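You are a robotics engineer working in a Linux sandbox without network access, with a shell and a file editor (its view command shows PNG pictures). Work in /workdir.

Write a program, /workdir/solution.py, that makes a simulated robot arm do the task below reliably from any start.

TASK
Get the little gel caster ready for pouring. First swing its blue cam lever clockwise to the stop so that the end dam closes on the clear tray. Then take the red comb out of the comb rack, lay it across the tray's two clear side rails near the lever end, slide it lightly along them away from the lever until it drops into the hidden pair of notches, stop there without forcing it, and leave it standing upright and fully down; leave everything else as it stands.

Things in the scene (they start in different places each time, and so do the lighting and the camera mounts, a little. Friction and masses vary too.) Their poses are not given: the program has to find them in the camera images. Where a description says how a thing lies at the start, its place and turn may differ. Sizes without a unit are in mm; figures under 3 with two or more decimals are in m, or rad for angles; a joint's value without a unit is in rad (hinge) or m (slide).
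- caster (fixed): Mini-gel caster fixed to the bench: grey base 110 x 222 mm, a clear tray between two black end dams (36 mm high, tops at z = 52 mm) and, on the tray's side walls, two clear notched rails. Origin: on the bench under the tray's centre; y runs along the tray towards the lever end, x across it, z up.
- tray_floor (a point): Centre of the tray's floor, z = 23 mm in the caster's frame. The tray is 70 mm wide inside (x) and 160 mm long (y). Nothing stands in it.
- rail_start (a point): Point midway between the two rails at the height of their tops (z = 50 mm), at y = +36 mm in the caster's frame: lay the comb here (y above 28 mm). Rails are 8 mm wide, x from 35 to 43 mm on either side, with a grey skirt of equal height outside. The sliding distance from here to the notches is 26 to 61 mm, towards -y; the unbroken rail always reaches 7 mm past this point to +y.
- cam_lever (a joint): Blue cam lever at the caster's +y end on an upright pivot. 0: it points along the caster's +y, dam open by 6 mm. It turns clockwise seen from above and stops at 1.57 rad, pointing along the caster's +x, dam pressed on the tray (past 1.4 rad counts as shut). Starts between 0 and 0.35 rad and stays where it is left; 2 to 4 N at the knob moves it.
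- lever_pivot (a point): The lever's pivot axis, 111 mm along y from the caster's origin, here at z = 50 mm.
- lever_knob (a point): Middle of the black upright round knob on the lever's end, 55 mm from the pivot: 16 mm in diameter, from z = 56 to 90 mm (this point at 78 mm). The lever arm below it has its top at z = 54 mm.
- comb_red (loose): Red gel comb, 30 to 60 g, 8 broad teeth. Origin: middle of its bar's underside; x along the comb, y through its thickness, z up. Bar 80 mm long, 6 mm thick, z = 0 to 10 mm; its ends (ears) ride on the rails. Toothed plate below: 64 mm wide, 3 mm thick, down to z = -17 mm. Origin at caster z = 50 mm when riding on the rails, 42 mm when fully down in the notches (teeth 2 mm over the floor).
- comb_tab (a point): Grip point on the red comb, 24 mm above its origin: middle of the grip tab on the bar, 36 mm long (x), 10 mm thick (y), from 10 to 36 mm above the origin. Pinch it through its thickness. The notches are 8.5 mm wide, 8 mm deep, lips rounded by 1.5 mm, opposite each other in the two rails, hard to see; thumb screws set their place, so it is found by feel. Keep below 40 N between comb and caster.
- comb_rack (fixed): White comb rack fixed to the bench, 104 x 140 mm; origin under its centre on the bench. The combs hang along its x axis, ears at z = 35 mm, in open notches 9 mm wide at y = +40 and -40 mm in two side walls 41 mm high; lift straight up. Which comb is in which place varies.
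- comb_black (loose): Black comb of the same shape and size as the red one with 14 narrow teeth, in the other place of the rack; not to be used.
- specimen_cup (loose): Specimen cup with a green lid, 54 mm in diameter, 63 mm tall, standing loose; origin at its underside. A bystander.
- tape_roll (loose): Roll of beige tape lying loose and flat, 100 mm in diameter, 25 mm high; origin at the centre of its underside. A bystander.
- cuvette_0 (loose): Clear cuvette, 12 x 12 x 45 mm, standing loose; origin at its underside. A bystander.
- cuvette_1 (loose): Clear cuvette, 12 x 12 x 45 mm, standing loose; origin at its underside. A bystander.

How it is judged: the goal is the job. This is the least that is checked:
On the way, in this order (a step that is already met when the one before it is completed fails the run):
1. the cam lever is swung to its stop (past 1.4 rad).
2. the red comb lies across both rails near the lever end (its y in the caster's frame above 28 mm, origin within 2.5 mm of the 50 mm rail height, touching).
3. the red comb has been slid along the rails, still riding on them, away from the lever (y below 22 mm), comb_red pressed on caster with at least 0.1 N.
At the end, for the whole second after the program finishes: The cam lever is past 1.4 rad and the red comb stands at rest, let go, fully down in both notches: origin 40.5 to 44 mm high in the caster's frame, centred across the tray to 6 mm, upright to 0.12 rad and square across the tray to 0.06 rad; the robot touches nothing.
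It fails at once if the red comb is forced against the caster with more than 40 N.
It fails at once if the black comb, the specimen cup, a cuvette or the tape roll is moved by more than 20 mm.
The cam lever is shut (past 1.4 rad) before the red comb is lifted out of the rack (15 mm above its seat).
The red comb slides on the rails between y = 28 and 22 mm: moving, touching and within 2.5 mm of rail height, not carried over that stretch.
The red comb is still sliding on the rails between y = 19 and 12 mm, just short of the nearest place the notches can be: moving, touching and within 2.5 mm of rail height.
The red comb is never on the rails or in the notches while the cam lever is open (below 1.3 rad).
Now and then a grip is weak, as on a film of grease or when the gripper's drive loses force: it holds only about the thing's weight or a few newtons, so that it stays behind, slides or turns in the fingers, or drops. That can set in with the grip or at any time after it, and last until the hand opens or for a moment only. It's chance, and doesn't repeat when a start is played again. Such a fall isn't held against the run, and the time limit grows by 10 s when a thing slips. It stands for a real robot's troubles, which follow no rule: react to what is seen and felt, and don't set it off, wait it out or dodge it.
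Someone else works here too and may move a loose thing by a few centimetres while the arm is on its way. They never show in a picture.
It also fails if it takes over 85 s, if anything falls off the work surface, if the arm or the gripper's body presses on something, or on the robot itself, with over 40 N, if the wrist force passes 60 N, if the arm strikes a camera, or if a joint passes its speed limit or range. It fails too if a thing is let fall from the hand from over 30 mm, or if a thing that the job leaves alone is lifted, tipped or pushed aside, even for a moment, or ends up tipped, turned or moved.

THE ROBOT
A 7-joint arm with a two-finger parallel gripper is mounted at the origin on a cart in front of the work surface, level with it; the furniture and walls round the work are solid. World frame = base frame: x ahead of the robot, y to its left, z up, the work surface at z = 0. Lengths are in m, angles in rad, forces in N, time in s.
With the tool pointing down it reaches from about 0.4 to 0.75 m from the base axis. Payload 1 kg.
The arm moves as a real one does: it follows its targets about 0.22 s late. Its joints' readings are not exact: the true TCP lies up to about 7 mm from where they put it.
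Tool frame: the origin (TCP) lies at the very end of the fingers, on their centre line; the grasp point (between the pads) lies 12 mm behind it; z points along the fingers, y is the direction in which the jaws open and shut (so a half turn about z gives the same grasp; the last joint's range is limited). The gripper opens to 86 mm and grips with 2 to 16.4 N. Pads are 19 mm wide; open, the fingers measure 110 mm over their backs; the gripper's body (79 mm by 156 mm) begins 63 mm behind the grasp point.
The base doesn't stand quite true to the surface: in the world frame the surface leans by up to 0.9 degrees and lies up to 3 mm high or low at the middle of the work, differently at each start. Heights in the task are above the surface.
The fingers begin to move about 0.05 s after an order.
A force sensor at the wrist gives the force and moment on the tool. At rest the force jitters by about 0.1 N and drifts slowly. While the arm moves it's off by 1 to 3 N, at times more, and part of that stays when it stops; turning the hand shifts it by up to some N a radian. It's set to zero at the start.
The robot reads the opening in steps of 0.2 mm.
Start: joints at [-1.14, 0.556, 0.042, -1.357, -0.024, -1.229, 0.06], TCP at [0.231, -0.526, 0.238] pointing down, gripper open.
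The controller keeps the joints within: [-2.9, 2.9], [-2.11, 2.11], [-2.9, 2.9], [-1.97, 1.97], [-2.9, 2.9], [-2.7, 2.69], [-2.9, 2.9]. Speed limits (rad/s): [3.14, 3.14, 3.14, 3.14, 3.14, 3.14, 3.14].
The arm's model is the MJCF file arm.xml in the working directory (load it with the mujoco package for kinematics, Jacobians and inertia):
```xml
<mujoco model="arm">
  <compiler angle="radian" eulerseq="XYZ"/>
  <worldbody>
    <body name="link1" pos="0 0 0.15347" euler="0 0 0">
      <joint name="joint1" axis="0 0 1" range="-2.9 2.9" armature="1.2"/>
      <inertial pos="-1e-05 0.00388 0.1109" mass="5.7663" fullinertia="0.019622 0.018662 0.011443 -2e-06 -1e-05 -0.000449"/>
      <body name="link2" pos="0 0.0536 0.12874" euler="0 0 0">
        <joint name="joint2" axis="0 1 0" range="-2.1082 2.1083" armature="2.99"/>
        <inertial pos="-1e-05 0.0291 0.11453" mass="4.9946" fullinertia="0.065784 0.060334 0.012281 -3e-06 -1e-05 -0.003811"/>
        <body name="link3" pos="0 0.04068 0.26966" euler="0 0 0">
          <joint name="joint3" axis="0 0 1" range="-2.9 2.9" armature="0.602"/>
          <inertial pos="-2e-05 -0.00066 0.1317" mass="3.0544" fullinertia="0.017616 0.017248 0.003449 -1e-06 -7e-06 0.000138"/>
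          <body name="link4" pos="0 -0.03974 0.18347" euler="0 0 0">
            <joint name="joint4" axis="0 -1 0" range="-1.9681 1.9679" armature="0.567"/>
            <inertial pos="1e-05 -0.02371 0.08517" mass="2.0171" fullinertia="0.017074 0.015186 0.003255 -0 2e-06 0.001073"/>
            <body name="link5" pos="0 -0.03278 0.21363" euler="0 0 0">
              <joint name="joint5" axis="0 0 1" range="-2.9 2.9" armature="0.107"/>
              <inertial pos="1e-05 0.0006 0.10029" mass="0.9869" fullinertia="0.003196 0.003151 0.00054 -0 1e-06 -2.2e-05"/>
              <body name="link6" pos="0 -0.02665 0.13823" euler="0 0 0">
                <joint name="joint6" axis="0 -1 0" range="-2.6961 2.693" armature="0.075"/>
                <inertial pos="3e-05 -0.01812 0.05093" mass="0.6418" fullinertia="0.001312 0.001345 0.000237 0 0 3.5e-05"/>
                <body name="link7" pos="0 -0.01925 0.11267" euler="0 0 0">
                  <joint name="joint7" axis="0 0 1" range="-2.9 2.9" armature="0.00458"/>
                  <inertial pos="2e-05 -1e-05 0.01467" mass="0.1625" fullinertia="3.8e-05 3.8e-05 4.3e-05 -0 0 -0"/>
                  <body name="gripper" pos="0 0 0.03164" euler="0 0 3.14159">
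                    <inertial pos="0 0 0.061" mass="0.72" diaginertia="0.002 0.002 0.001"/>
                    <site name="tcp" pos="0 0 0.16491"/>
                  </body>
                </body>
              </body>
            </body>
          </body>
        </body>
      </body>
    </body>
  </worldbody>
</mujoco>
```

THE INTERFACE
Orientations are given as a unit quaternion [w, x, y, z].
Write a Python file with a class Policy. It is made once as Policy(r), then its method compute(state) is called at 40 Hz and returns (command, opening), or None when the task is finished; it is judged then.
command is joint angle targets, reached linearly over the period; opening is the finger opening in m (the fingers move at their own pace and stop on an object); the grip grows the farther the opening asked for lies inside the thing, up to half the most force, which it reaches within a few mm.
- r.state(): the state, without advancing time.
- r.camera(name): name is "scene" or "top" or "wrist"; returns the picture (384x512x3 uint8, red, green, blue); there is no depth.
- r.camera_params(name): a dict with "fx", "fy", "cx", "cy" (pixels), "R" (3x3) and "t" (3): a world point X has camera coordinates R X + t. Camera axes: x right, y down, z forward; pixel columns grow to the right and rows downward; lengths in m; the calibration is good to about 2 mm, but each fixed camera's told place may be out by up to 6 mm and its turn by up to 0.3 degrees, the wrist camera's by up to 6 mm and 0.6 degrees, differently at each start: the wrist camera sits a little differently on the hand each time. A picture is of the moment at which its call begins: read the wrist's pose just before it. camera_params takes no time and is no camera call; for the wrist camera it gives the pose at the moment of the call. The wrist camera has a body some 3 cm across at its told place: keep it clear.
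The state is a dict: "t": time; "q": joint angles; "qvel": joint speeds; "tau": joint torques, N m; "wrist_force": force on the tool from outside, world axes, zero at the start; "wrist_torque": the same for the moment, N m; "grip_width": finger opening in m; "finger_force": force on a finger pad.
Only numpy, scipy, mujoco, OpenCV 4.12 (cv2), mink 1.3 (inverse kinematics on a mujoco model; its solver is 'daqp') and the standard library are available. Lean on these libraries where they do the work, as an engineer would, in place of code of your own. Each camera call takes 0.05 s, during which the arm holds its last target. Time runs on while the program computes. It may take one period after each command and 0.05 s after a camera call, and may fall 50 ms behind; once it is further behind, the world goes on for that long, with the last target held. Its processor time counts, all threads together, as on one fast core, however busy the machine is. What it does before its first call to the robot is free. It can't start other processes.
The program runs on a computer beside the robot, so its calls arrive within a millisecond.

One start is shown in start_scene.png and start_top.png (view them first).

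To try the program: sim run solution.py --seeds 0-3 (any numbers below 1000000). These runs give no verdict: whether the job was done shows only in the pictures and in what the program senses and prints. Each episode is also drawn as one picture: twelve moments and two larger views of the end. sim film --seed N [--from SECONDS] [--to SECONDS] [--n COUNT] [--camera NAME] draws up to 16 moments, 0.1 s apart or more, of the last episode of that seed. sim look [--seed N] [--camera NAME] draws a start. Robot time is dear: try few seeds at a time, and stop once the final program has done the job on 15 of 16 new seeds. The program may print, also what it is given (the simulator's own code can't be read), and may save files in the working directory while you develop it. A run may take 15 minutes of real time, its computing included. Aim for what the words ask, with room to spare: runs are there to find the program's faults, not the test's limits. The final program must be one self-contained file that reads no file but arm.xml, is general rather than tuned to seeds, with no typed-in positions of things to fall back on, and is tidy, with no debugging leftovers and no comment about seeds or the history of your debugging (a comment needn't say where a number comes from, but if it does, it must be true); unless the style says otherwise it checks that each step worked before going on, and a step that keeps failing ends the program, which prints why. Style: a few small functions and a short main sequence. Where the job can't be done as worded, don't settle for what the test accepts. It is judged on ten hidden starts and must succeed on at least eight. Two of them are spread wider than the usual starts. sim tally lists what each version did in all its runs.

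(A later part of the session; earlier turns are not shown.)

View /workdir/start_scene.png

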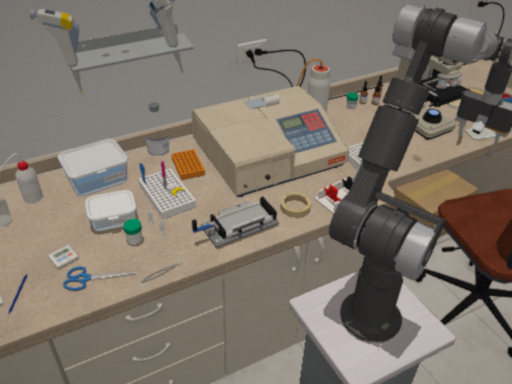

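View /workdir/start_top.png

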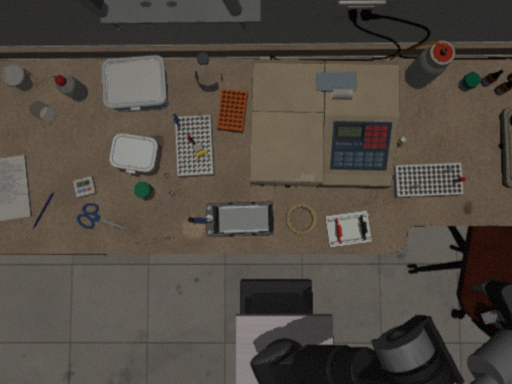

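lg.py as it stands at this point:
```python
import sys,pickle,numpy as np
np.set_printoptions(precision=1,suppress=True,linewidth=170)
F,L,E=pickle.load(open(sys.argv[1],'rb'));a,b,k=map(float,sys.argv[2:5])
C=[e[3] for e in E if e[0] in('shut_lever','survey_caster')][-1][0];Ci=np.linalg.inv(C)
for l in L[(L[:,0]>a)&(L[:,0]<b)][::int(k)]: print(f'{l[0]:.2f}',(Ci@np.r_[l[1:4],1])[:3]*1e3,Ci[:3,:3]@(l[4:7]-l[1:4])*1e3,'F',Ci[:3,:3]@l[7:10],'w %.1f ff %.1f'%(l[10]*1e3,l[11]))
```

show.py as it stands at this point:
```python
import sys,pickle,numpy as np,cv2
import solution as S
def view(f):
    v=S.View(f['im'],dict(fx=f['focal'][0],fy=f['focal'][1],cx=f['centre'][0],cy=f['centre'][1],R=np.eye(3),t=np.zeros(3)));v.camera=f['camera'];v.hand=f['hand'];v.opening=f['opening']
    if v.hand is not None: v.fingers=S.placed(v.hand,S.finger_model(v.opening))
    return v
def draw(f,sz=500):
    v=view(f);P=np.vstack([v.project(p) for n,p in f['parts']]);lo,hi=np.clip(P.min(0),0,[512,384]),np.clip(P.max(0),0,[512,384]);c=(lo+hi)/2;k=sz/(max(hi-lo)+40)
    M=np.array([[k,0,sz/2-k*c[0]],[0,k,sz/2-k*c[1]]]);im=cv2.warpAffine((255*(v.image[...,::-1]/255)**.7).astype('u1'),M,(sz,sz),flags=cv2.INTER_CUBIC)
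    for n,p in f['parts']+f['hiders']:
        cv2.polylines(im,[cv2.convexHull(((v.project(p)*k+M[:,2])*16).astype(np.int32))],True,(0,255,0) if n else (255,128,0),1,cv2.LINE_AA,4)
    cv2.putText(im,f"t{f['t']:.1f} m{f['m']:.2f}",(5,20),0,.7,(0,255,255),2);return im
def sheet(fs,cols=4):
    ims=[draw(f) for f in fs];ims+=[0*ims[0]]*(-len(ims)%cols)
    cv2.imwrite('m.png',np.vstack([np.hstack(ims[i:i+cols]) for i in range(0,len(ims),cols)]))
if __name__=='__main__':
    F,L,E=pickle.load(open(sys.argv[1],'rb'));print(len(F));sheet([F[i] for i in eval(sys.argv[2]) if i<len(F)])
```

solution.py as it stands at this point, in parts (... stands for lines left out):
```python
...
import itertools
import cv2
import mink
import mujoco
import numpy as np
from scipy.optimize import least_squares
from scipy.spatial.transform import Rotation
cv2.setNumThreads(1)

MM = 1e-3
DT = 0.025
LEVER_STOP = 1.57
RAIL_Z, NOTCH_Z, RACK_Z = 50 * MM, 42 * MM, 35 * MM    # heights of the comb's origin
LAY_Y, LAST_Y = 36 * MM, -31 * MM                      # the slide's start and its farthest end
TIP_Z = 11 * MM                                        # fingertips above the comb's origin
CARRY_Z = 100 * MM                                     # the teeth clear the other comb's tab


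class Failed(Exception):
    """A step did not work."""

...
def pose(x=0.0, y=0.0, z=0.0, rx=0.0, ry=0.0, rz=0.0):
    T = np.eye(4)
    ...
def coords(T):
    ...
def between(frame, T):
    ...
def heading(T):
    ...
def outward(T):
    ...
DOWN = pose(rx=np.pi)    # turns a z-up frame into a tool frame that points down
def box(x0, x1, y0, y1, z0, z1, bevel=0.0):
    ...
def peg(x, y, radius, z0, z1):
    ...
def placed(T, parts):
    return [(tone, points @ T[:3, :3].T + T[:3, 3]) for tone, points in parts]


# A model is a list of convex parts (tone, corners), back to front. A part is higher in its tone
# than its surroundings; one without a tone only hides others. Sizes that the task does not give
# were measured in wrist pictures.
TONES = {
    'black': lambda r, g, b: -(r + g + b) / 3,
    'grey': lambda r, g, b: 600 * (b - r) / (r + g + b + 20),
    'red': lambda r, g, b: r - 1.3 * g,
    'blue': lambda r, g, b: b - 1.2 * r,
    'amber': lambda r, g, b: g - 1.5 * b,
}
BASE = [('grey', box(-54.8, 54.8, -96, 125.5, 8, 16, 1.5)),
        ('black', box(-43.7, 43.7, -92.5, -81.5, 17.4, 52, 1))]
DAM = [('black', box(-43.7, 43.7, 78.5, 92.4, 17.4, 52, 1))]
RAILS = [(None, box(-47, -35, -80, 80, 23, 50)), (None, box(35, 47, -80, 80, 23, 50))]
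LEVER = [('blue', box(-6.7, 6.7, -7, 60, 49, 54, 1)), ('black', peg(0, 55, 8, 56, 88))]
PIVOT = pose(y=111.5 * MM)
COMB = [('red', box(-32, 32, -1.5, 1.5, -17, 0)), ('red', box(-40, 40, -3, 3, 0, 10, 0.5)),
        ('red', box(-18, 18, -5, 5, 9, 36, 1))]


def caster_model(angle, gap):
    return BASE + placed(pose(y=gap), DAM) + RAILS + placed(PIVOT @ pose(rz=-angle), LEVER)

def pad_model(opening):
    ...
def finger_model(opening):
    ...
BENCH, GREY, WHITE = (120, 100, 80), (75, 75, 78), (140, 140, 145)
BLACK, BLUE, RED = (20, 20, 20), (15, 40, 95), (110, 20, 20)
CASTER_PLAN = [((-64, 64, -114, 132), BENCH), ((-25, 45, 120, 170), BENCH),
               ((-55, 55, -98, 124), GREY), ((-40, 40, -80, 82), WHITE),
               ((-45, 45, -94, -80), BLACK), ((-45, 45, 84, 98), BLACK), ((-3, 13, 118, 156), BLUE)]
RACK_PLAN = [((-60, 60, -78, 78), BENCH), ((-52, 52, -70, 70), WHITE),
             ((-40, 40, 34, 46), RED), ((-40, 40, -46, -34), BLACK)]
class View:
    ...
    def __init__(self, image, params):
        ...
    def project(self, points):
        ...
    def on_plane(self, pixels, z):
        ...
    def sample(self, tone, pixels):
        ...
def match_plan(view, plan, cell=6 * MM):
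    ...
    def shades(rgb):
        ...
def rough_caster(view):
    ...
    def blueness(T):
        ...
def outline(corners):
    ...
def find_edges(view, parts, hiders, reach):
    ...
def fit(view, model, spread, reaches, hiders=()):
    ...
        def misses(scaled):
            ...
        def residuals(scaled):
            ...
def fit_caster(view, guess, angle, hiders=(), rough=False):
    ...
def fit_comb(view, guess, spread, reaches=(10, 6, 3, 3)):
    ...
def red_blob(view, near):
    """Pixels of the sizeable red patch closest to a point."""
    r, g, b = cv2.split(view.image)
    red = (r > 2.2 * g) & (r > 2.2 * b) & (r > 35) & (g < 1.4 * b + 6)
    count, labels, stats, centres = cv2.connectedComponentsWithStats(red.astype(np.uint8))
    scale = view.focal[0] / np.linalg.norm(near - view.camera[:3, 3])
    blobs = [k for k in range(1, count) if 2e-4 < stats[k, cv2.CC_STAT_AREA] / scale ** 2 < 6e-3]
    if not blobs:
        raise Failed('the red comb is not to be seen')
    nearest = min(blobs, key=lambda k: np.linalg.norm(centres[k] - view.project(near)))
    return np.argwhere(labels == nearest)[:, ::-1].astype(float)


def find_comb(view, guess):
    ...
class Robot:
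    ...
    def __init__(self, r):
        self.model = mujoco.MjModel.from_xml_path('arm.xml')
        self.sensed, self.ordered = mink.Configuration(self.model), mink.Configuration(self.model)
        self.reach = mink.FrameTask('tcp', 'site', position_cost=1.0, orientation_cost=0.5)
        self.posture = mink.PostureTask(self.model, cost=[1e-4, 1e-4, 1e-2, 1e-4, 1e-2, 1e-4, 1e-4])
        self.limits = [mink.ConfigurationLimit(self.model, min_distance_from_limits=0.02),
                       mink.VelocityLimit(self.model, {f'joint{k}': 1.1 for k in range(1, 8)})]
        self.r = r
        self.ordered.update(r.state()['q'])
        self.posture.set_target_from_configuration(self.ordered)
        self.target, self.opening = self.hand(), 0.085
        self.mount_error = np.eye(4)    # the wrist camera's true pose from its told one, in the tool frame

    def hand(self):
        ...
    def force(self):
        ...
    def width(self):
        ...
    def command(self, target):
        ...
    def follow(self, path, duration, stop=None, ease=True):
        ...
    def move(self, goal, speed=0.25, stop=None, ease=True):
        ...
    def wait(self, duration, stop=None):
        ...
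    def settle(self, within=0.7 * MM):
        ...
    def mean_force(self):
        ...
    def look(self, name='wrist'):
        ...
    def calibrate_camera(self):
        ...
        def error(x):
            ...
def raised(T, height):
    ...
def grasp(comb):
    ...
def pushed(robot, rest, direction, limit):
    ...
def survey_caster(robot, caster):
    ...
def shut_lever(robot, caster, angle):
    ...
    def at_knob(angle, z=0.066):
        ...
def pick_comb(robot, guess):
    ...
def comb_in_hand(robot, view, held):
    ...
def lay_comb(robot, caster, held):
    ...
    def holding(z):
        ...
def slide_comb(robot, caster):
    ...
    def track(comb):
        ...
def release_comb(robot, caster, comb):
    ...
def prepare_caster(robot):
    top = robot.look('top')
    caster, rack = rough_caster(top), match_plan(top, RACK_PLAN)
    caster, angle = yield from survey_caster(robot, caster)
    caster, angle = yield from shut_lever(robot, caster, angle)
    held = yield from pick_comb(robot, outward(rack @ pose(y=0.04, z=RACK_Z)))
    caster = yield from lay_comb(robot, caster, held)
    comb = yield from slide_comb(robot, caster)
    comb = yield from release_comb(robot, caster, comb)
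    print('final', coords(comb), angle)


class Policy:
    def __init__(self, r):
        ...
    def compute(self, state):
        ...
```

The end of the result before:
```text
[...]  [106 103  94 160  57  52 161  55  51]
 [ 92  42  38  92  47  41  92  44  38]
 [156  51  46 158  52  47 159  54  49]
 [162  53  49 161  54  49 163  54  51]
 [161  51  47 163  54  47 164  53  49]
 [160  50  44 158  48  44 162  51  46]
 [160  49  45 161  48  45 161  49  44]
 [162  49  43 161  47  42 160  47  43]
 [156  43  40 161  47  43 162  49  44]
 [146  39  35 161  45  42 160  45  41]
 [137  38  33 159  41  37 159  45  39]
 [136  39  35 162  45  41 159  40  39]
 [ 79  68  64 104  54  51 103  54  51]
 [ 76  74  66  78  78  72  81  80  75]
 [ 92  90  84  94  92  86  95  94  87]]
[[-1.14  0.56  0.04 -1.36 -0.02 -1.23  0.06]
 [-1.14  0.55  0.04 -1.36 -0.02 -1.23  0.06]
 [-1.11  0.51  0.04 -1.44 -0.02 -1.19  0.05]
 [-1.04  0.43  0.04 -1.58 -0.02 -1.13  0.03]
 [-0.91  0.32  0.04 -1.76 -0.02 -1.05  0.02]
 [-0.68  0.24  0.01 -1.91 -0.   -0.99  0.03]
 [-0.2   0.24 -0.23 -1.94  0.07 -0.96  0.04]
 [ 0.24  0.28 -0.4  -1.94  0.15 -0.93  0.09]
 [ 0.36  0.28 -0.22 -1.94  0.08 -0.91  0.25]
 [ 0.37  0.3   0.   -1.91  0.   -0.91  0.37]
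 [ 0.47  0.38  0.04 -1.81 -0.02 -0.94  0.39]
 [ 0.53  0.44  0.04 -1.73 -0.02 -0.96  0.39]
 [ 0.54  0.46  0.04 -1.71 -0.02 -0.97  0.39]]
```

```bash
cd /workdir; python - <<'E'
s=open('solution.py').read()
s=s.replace("(r > 2.2 * g) & (r > 2.2 * b) & (r > 35)","(r > 1.6 * g) & (r > 1.6 * b) & (r > 35)").replace("1e-2, 1e-4, 1e-2","4e-3, 1e-4, 4e-3")
s=s.replace("""    held = yield from pick_comb(robot, outward(rack @ pose(y=0.04, z=RACK_Z)))
""","""    for _ in range(3):
        held = yield from pick_comb(robot, outward(rack @ pose(y=0.04, z=RACK_Z)))
        if robot.width()>0.008: break
""")
open('solution.py','w').write(s)
E
cat solution.py hook.py > dev.py; sim run dev.py --seeds 1-2
```

```text
seed 1: ran (33.14 s, 0.32 s of it while the program computed)
  peaks (forces smoothed over 0.04 s; joint_speed as a share of its limit): {'wrist_N': 8.01, 'joint_speed': 0.68}
  printed:
    survey_caster 0.4-3.5 [441.9 209.8   1.8   2.4   3.9 185.2] 0.11097994289177682
    shut_lever 3.5-12.2 [441.7 209.5   1.5   3.2   5.5 185. ] 1.564015256979299
    pick_comb 12.2-17.7 [  -0.2    0.    11.2 3141.6    0.     0. ]
    lay_comb 17.7-22.8 [441.7 209.5   1.8   3.7   6.4 185. ]
    slide_comb 22.8-30.4 [ -0.9  -9.8  41.5  11.4   3.8 -14.9]
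    release_comb 30.4-31.8 [ -1.3  -9.8  40.6  -0.5  -0.7 -14.7]
    final [-0.0013 -0.0098  0.0406 -0.0005 -0.0007 -0.0147] 1.564015256979299
    d/run_151183.pkl min match [0.84 0.86 0.89]
seed 2: ran (32.14 s, 0.32 s of it while the program computed)
  peaks (forces smoothed over 0.04 s; joint_speed as a share of its limit): {'wrist_N': 6.76, 'joint_speed': 0.58}
  printed:
    survey_caster 0.3-3.4 [ 452.   162.     1.3   -1.1   -6.9 -157.6] 0.19966445196614085
    shut_lever 3.4-12.1 [ 451.8  162.     0.9    1.9   -8.  -157.5] 1.5811224634145442
    pick_comb 12.1-18.0 [  -0.1    0.    11.2 3141.6    0.     0. ]
    lay_comb 18.0-23.1 [ 451.5  162.1    0.9    6.1   -8.9 -157.8]
    slide_comb 23.1-29.3 [ -1.5   0.6  41.2  19.8   6.2 -21.7]
    release_comb 29.3-30.8 [ -1.7   0.4  40.9  -3.1   5.  -23.7]
    final [-0.0017  0.0004  0.0409 -0.0031  0.005  -0.0237] 1.5811224634145442
    d/run_151147.pkl min match [0.84 0.87 0.91]
seed 1 drawn, picture: /workdir/pics/film_9_1.png
seed 2 drawn, picture: /workdir/pics/film_9_2.png
2 run
```

```bash
cd /workdir; cat > tr.py <<'E'
import sys,pickle,numpy as np,solution as S
np.set_printoptions(precision=1,suppress=True,linewidth=170)
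F,L,E=pickle.load(open(sys.argv[1],'rb'))
C=[e[3] for e in E if e[0]=='lay_comb'][-1];C=C[0] if isinstance(C,tuple) else C;t0=[e[1] for e in E if e[0]=='lay_comb'][-1]
M=np.vstack([p for _,p in S.COMB])
for i,f in enumerate(F):
    P=np.vstack([p for _,p in f['parts']])
    if f['t']>=t0 and len(P)==len(M):
        R=S.Rotation.align_vectors(P-P.mean(0),M-M.mean(0))[0].as_matrix();T=np.eye(4);T[:3,:3]=R;T[:3,3]=P.mean(0)-R@M.mean(0)
        l=L[min(len(L)-1,np.searchsorted(L[:,0],f['t']))]
        print(i,'%.2f'%f['t'],S.coords(S.between(C,T))*1e3,'hand',S.between(C,f['hand'])[:3,3]*1e3,'m%.2f'%f['m'],C[:3,:3].T@l[7:10],'w%.1f ff%.1f'%(l[10]*1e3,l[11]))
E
python tr.py d/run_151183.pkl; python lg.py d/run_151183.pkl 20.8 23.5 4; python show.py d/run_151183.pkl '[3,4,5,6,7,9,-8,-5,-4,-3,-2,-1]'
```

View /workdir/m.png

```text
5 17.79 [ -28.2 -391.5   88.1   -6.2   -8.6 -641.1] hand [ -29.  -390.8   97.2] m0.96 [ 0.9  0.9 -0.7] w9.9 ff8.2
6 20.52 [ 0.3 36.7 72.8  1.4 -0.9 -0. ] hand [-0.6 36.7 82.3] m0.98 [ 1.   1.6 -0.5] w9.9 ff8.2
8 23.19 [ 0.4 35.7 49.8 11.   2.1 -2.3] hand [-0.8 35.8 57.8] m0.95 [1.  1.6 0.1] w10.9 ff0.0
9 23.24 [ 0.3 35.7 49.6  9.4  1.9 -1.9] hand [-0.5 35.8 57.9] m0.95 [1.  1.6 0.1] w10.9 ff0.0
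10 23.49 [ 0.3 35.7 49.7  9.   3.1 -1.6] hand [-0.8 35.7 57.9] m0.98 [ 1.4  1.7 -0. ] w10.9 ff0.0
11 23.62 [ 0.2 35.7 49.6  8.9  3.2 -0.9] hand [-1.4 35.4 57.7] m0.96 [ 0.6  1.6 -0.1] w10.9 ff0.0
12 23.74 [ 0.3 35.6 49.7  8.7  1.3  0.1] hand [-2.2 35.2 57.2] m0.96 [ 1.1  1.7 -0. ] w10.9 ff0.0
13 23.87 [ 0.3 35.3 49.7 20.6  2.3  3.1] hand [-2.  34.7 57. ] m0.96 [1.  1.8 0.2] w10.9 ff0.1
14 23.99 [ 0.7 33.6 49.6 17.7  2.7  4.3] hand [-1.7 33.  56.8] m0.96 [ 0.8  2.  -0.3] w10.9 ff0.0
15 24.12 [ 0.9 32.  49.6 36.3  2.4 11.6] hand [-1.2 31.5 57.6] m0.94 [ 0.6  1.9 -0.2] w10.9 ff0.1
16 24.24 [ 1.3 30.9 49.6 36.2  1.5 11.2] hand [-0.8 30.3 58.1] m0.96 [0.8 1.7 0. ] w10.9 ff0.1
17 24.37 [ 1.3 30.  49.3 38.3  5.2  8.4] hand [-0.6 29.3 58.4] m0.96 [ 0.6  1.8 -0.3] w10.9 ff0.1
18 24.49 [ 1.4 29.2 49.2 38.8  4.6  7.8] hand [-0.5 28.4 58.5] m0.94 [ 1.1  1.9 -0.4] w10.9 ff0.1
19 24.62 [ 1.3 28.4 49.2 38.9  4.9  7.6] hand [-0.5 27.7 58.6] m0.96 [ 1.   1.8 -0.5] w10.9 ff0.1
20 24.74 [ 1.3 27.6 49.2 39.3  4.   7.4] hand [-0.6 26.8 58.6] m0.96 [ 1.1  1.7 -0.3] w10.9 ff0.1
21 24.87 [ 1.3 26.7 49.2 39.1  3.6  7.5] hand [-0.6 26.  58.6] m0.96 [ 0.9  1.6 -0.2] w10.9 ff0.1
22 24.99 [ 1.3 25.8 49.2 39.   3.3  7.7] hand [-0.6 25.1 58.6] m0.96 [ 1.   1.6 -0.2] w10.9 ff0.1
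23 25.12 [ 1.3 24.9 49.2 37.9  4.1  8.4] hand [-0.6 24.2 58.6] m0.94 [1.2 1.7 0. ] w10.9 ff0.1
24 25.24 [ 1.3 24.  49.2 38.1  3.8  8.2] hand [-0.6 23.3 58.6] m0.96 [1.  1.8 0. ] w10.9 ff0.1
25 25.37 [ 1.3 23.1 49.2 38.1  3.3  8.2] hand [-0.6 22.4 58.6] m0.96 [ 0.7  1.9 -0.2] w10.9 ff0.1
26 25.49 [ 1.3 22.2 49.2 38.2  3.5  8.1] hand [-0.6 21.5 58.6] m0.96 [ 0.9  1.9 -0.1] w10.9 ff0.1
27 25.62 [ 1.3 22.1 49.2 38.3  3.5  9.2] hand [-0.6 21.4 58.6] m0.96 [1.  1.7 0. ] w10.9 ff0.1
28 25.74 [ 1.2 21.  49.2 38.6  3.3  9.8] hand [-0.6 20.3 58.6] m0.96 [1.  2.  0.1] w10.9 ff0.1
29 25.87 [ 1.2 20.2 49.1 39.   2.5  9.5] hand [-0.6 19.5 58.6] m0.96 [ 1.   2.1 -0. ] w10.9 ff0.1
30 25.99 [ 1.1 19.3 49.  37.4  3.7 10.3] hand [-0.6 18.5 58.5] m0.96 [1.  1.8 0.1] w10.9 ff0.1
31 26.12 [ 1.3 18.4 49.3 38.3  4.9 10.6] hand [-0.7 17.7 58.5] m0.94 [ 0.8  1.6 -0.1] w10.9 ff0.1
32 26.24 [ 1.2 17.5 49.3 38.5  5.7 11.1] hand [-0.7 16.8 58.5] m0.96 [1.  1.7 0. ] w10.9 ff0.1
33 26.37 [ 1.3 16.6 49.4 38.3  5.1 11.6] hand [-0.7 15.8 58.5] m0.96 [ 0.8  1.8 -0. ] w10.9 ff0.1
34 26.49 [ 1.3 15.7 49.4 38.5  4.1 11.8] hand [-0.7 15.  58.5] m0.96 [1.  1.8 0. ] w10.9 ff0.1
35 26.62 [ 1.3 14.8 49.4 37.7  5.2 12.9] hand [-0.7 14.1 58.5] m0.96 [0.9 1.8 0.3] w10.9 ff0.1
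36 26.74 [ 1.3 13.9 49.4 38.1  3.8 13.2] hand [-0.7 13.1 58.5] m0.96 [0.8 1.7 0.4] w10.9 ff0.1
37 26.87 [ 1.3 13.  49.4 38.4  3.2 13.2] hand [-0.7 12.3 58.5] m0.96 [0.7 1.9 0.2] w10.9 ff0.1
38 26.99 [ 1.3 12.1 49.3 37.6  3.3 13.8] hand [-0.7 11.4 58.5] m0.98 [0.9 1.9 0.2] w10.9 ff0.1
39 27.12 [ 1.3 11.2 49.3 37.   2.7 14.1] hand [-0.7 10.5 58.5] m0.96 [0.9 1.7 0.1] w10.9 ff0.1
40 27.24 [ 1.3 10.3 49.3 37.5  2.1 14. ] hand [-0.7  9.6 58.5] m0.98 [0.8 1.8 0. ] w10.9 ff0.1
41 27.37 [ 1.3  9.4 49.3 37.2  2.1 14.2] hand [-0.7  8.7 58.5] m0.98 [0.8 2.1 0.1] w10.9 ff0.1
42 27.49 [ 1.3  8.5 49.3 37.1  1.8 14.4] hand [-0.7  7.8 58.5] m0.98 [0.8 1.7 0.2] w10.9 ff0.1
43 27.62 [ 1.3  7.6 49.3 37.3  2.  14.4] hand [-0.7  6.9 58.5] m0.96 [ 1.   1.8 -0.1] w10.9 ff0.1
44 27.74 [ 1.3  6.7 49.3 36.7  0.8 14.7] hand [-0.7  6.  58.5] m0.96 [0.8 2.  0.3] w10.9 ff0.1
45 27.87 [ 1.3  5.8 49.2 36.9  1.  14.6] hand [-0.7  5.1 58.5] m0.96 [1.  2.  0.1] w10.9 ff0.1
46 27.99 [ 1.3  4.9 49.3 36.7  1.7 15. ] hand [-0.7  4.2 58.5] m0.96 [0.9 2.  0.2] w10.9 ff0.1
47 28.12 [ 1.3  4.  49.3 36.8  1.5 15. ] hand [-0.7  3.3 58.5] m0.96 [1.1 1.8 0.2] w10.9 ff0.1
48 28.24 [ 1.3  3.1 49.3 36.1  1.4 15.5] hand [-0.7  2.4 58.5] m0.98 [1.  1.7 0.1] w10.9 ff0.1
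49 28.37 [ 1.3  2.2 49.3 36.3  0.9 15.5] hand [-0.7  1.5 58.5] m0.98 [1.1 1.5 0.2] w10.9 ff0.1
50 28.49 [ 1.3  1.3 49.3 36.   1.1 15.7] hand [-0.7  0.6 58.5] m0.98 [1.  1.6 0.4] w10.9 ff0.1
51 28.62 [ 1.3  0.4 49.3 35.9  0.9 16. ] hand [-0.7 -0.3 58.5] m0.96 [0.9 1.5 0.1] w10.9 ff0.1
52 28.74 [ 1.3 -0.5 49.4 35.7  0.8 15.5] hand [-0.7 -1.2 58.5] m0.96 [1.1 1.8 0.2] w10.9 ff0.1
53 28.87 [ 1.4 -1.4 49.4 37.2  2.3 12.5] hand [-0.7 -2.1 58.5] m0.96 [1.  1.9 0.2] w10.9 ff0.1
54 28.99 [ 1.4 -2.3 49.4 38.9  1.9 12.7] hand [-0.7 -3.  58.5] m0.96 [1.1 1.9 0. ] w10.9 ff0.1
55 29.12 [ 1.3 -3.2 49.4 39.1  1.8 12.3] hand [-0.7 -3.9 58.5] m0.96 [ 1.1  2.  -0.1] w10.9 ff0.2
56 29.24 [ 1.3 -4.1 49.3 39.4  0.9 10.9] hand [-0.8 -4.8 58.5] m0.96 [ 0.9  1.8 -0.2] w10.9 ff0.2
57 29.37 [ 1.2 -5.1 49.2 39.7  0.3  9.3] hand [-0.8 -5.8 58.4] m0.94 [ 0.9  1.8 -0.2] w10.9 ff0.1
58 29.49 [ 1.2 -6.  49.1 40.2  0.6  8. ] hand [-0.8 -6.7 58.4] m0.94 [ 0.9  1.8 -0.3] w10.9 ff0.1
59 29.62 [ 1.2 -6.9 49.  38.7  1.5  7.2] hand [-0.8 -7.6 58.4] m0.96 [ 1.   1.6 -0.3] w10.9 ff0.1
60 29.74 [ 1.2 -7.8 48.7 37.6 -0.7 10. ] hand [-0.7 -8.5 58.5] m0.96 [ 0.8  1.8 -0.3] w10.9 ff0.2
61 29.87 [ -0.8  -9.8  41.7   5.8   2.7 -16.3] hand [-0.7 -9.4 58.5] m0.96 [ 1.   1.5 -0. ] w10.9 ff0.0
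62 30.37 [ -0.9  -9.8  41.5  11.4   3.8 -14.9] hand [ -0.7 -10.2  58.5] m0.93 [ 0.8  1.9 -0. ] w10.9 ff0.0
63 31.84 [ -1.2  -9.9  40.5   1.6  -0.4 -15.4] hand [-0.4 -9.6 99.5] m1.00 [ 0.7  1.5 -0. ] w40.0 ff0.0
20.82 [-0.9 35.9 80.8] [0.1 0.1 1.1] F [ 0.8  1.2 -0.5] w 9.9 ff 8.2
20.92 [-0.9 35.9 80.8] [ 0.1 -0.   0.6] F [ 0.6  1.3 -0.7] w 9.9 ff 8.2
21.02 [-0.9 35.9 80.5] [-0.1  0.1  0.5] F [ 0.9  1.4 -0.5] w 9.9 ff 8.2
21.12 [-0.9 35.9 78.8] [-0.1  0.2  2.1] F [ 0.9  1.4 -0.6] w 9.9 ff 8.2
21.22 [-0.9 35.9 75.8] [0.1 0.3 4.6] F [ 0.9  1.3 -0.5] w 9.9 ff 8.2
21.32 [-0.9 35.9 72.2] [0.1 0.3 6.7] F [ 0.6  1.5 -0.3] w 9.9 ff 8.2
21.42 [-0.9 35.9 68.6] [0.1 0.2 7.7] F [ 1.   1.6 -0.2] w 9.9 ff 8.2
21.52 [-0.9 35.9 65.4] [ 0.1 -0.1  7.7] F [ 0.7  1.8 -0.7] w 9.9 ff 8.2
21.62 [-0.9 35.9 63.3] [ 0.1 -0.5  6.3] F [ 0.5  1.3 -0.6] w 9.9 ff 8.2
21.72 [-0.9 35.9 62.6] [-0.1  0.   3.9] F [ 0.8  1.5 -0.2] w 9.9 ff 8.2
21.82 [-0.9 35.9 62.1] [-0.1  0.   2.2] F [ 1.1  1.6 -0.4] w 9.9 ff 8.2
21.92 [-0.9 35.9 61.6] [-0.1  0.2  1.5] F [ 0.6  1.6 -0.4] w 9.9 ff 8.2
22.02 [-0.9 35.9 61.2] [0.  0.3 1.4] F [ 0.7  1.6 -0.7] w 9.9 ff 8.2
22.12 [-0.9 35.9 60.7] [0.  0.3 1.3] F [ 0.9  1.6 -0.6] w 9.9 ff 8.2
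22.22 [-0.9 35.9 60.2] [0.  0.1 1.2] F [ 1.   1.5 -0.5] w 9.9 ff 8.2
22.32 [-0.9 35.9 59.7] [ 0.1 -0.4  1.2] F [ 1.   1.2 -0.4] w 9.9 ff 8.2
22.42 [-0.9 35.9 59.2] [ 0.  -0.1  1.2] F [ 0.8  1.6 -0.5] w 9.9 ff 8.2
22.52 [-0.9 35.9 58.7] [ 0.1 -0.3  1.2] F [ 0.8  1.3 -0.3] w 9.9 ff 8.2
22.62 [-0.9 35.9 58.2] [ 0.  -0.1  1.2] F [ 0.8  1.7 -0.3] w 9.9 ff 8.2
22.72 [-0.9 35.9 57.7] [ 0.2 -0.4  1.2] F [ 0.8  1.5 -0.5] w 9.9 ff 8.2
22.82 [-0.7 35.6 58.8] [0. 0. 0.] F [0.4 1.4 2.3] w 9.9 ff 8.2
22.92 [-0.7 35.6 58.8] [ 0.3  0.2 -0.2] F [1.7 1.6 0.2] w 10.3 ff 0.1
23.02 [-0.7 35.6 58.8] [-0.1  0.  -0.7] F [ 0.6  1.7 -0. ] w 10.8 ff 0.0
23.12 [-0.7 35.6 58.8] [ 0.2  0.2 -0.6] F [ 0.8  1.7 -0.2] w 10.9 ff 0.0
23.32 [-0.7 35.6 58.8] [ 0.   0.2 -0.7] F [ 0.8  1.5 -0. ] w 10.9 ff 0.0
23.42 [-0.7 34.7 58.8] [ 0.   0.9 -0.5] F [1.  1.5 0.2] w 10.9 ff 0.0
65
```

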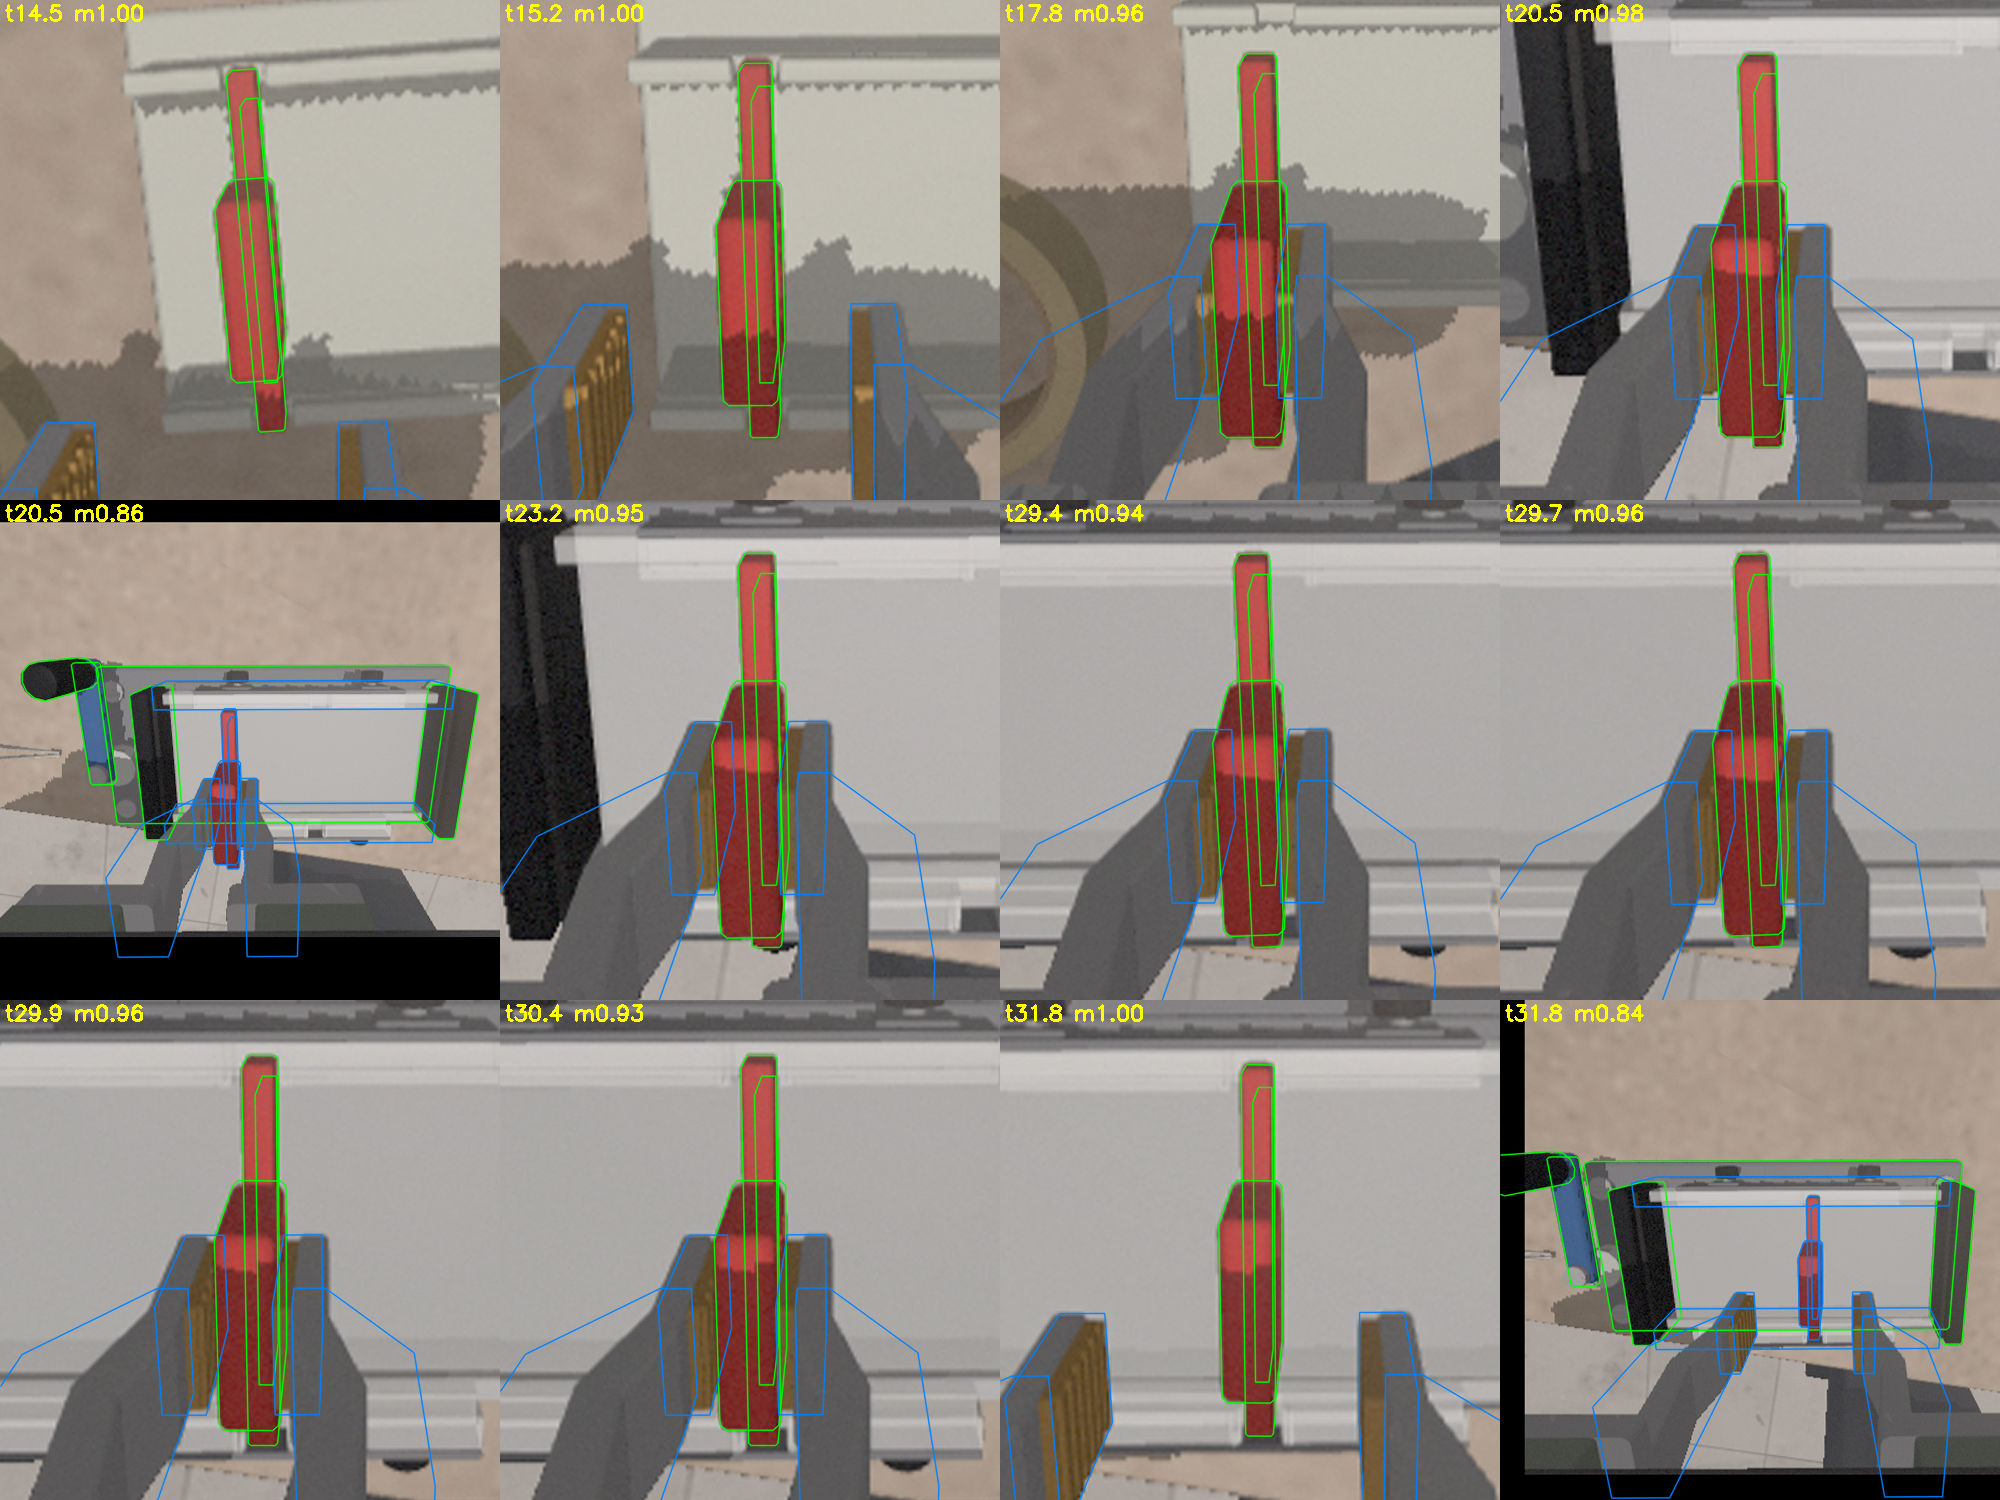

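```bash
cd /workdir; python - <<'E'
s=open('solution.py').read()
s=s.replace("TIP_Z = 11 * MM ","TIP_Z = 3 * MM  ").replace("box(-40, 40, -3, 3, 0, 10, 0.5)","box(-40, 40, -3, 3, 0, 10, 0.8)").replace("9, 36, 1))]","8, 36, 1.4))]")
open('solution.py','w').write(s)
E
cat solution.py > dev.py; cat >> dev.py <<'E'
import pickle,time
def prepare_caster(robot):
    top = robot.look('top')
    caster, rack = rough_caster(top), match_plan(top, RACK_PLAN)
    rng=np.random.default_rng(int(caster[1,3]*1e4))
    held = yield from pick_comb(robot, outward(rack @ pose(y=0.04, z=RACK_Z)))
    frac=FR[int(rng.integers(len(FR)))]; goal=caster @ pose(y=LAY_Y, z=0.076) @ np.linalg.inv(held); y0=robot.target[1,3]
    def stop():
        if robot.hand()[1,3]>y0+frac*(goal[1,3]-y0) and robot.opening==0 and not T: T.append(robot.r.state()['t']); robot.opening=0.0108
        if T and robot.r.state()['t']>T[0]+0.25: robot.opening=0.
        return robot.width()<0.008
    T=[]
    print(frac,(yield from robot.move(goal,0.25,stop)))
    p=robot.hand()[:3,3]; robot.opening=0.085; V=[]
    yield from robot.move(pose(p[0],p[1],0.2)@DOWN,0.15); yield from robot.settle(0.002); robot.calibrate_camera()
    V.append(robot.look())
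    p=V[0].on_plane(red_blob(V[0],np.r_[p[:2],0.03]).mean(0)[None],0.03)[0]
    for dy in (-0.05,0.05):
        yield from robot.move(pose(p[0],p[1]+dy,0.14)@DOWN); yield from robot.settle(0.002); V.append(robot.look())
    pickle.dump(([dict(v.__dict__,image=v.image.astype('u1'),tones={}) for v in [top]+V],caster,rack,frac),open(f'd/drop_{int(time.time()*100)%1000000}.pkl','wb'))
FR=[0.05,0.15,0.25,0.35,0.45,0.55,0.65,0.75,0.85]
_cal=Robot.calibrate_camera
_pk=pick_comb
def pick_comb(robot,g):
    robot.calibrate_camera()
    return (yield from _pk(robot,g))
E
sim run dev.py --seeds 10-17 | grep -v peaks
```

```text
seed 10: ran (11.44 s, 0.29 s of it while the program computed)
  printed:
    0.25 True
seed 11: ran (11.22 s, 0.3 s of it while the program computed)
  printed:
    0.15 True
seed 12: ran (11.57 s, 0.32 s of it while the program computed)
  printed:
    0.05 True
seed 13: ran (11.99 s, 0.32 s of it while the program computed)
  printed:
    0.45 True
seed 14: ran (11.14 s, 0.37 s of it while the program computed)
  printed:
    0.05 True
seed 15: ran (1.68 s, 0.28 s of it while the program computed)
  printed:
    Stopped: the finger pads were not recognised (match 0.32).
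seed 16: ran (11.62 s, 0.33 s of it while the program computed)
  printed:
    0.15 True
seed 17: ran (11.17 s, 0.39 s of it while the program computed)
  printed:
    0.05 True
seed 10 drawn, picture: /workdir/pics/film_17_10.png
seed 11 drawn, picture: /workdir/pics/film_17_11.png
seed 12 drawn, picture: /workdir/pics/film_17_12.png
seed 13 drawn, picture: /workdir/pics/film_17_13.png
seed 14 drawn, picture: /workdir/pics/film_17_14.png
seed 16 drawn, picture: /workdir/pics/film_17_16.png
seed 17 drawn, picture: /workdir/pics/film_17_17.png
8 run
```

```bash
cd /workdir; cat > dv.py <<'E'
import pickle,glob,cv2,numpy as np,sys
ims=[]
for f in sorted(glob.glob('d/drop_*'))[int(sys.argv[1]):]:
    V,c,r,fr=pickle.load(open(f,'rb'));im=V[2]['image'][...,::-1].copy();cv2.putText(im,f'{f} {fr}',(5,20),0,.6,(0,255,255),2);ims.append(im)
ims+=[0*ims[0]]*(-len(ims)%4);cv2.imwrite('m.png',np.vstack([np.hstack(ims[i:i+4]) for i in range(0,len(ims),4)]))
E
python dv.py 0; sim look --seed 15 --camera wrist
```

View /workdir/m.png

```text
picture: /workdir/pics/look_8.png
```

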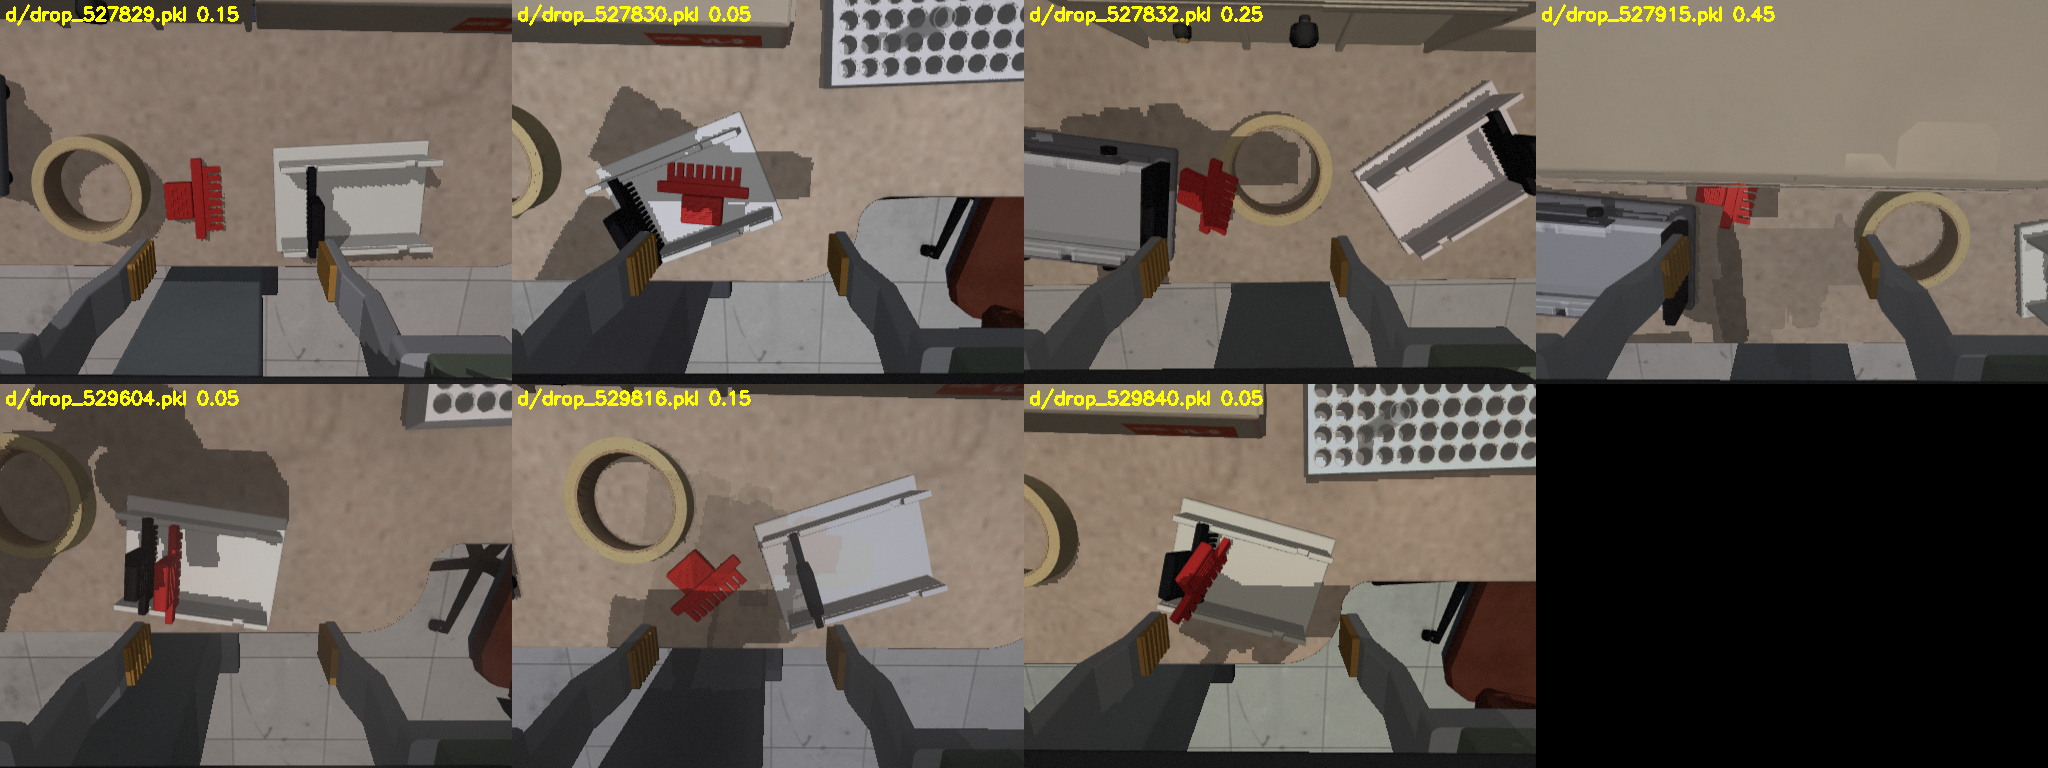

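```bash
cd /workdir; python -c "
import pickle,cv2,numpy as np
S,L=pickle.load(open('d/p1.pkl','rb'))
a=cv2.resize(S[1]['im'][60:260,160:400,::-1],None,fx=4,fy=4,interpolation=cv2.INTER_CUBIC)
b=cv2.resize(S[0]['im'][40:240,220:460,::-1],None,fx=4,fy=4,interpolation=cv2.INTER_CUBIC)
cv2.imwrite('m.png',np.hstack([a,b]))"
```

View /workdir/m.png

View /workdir/pics/look_8.png

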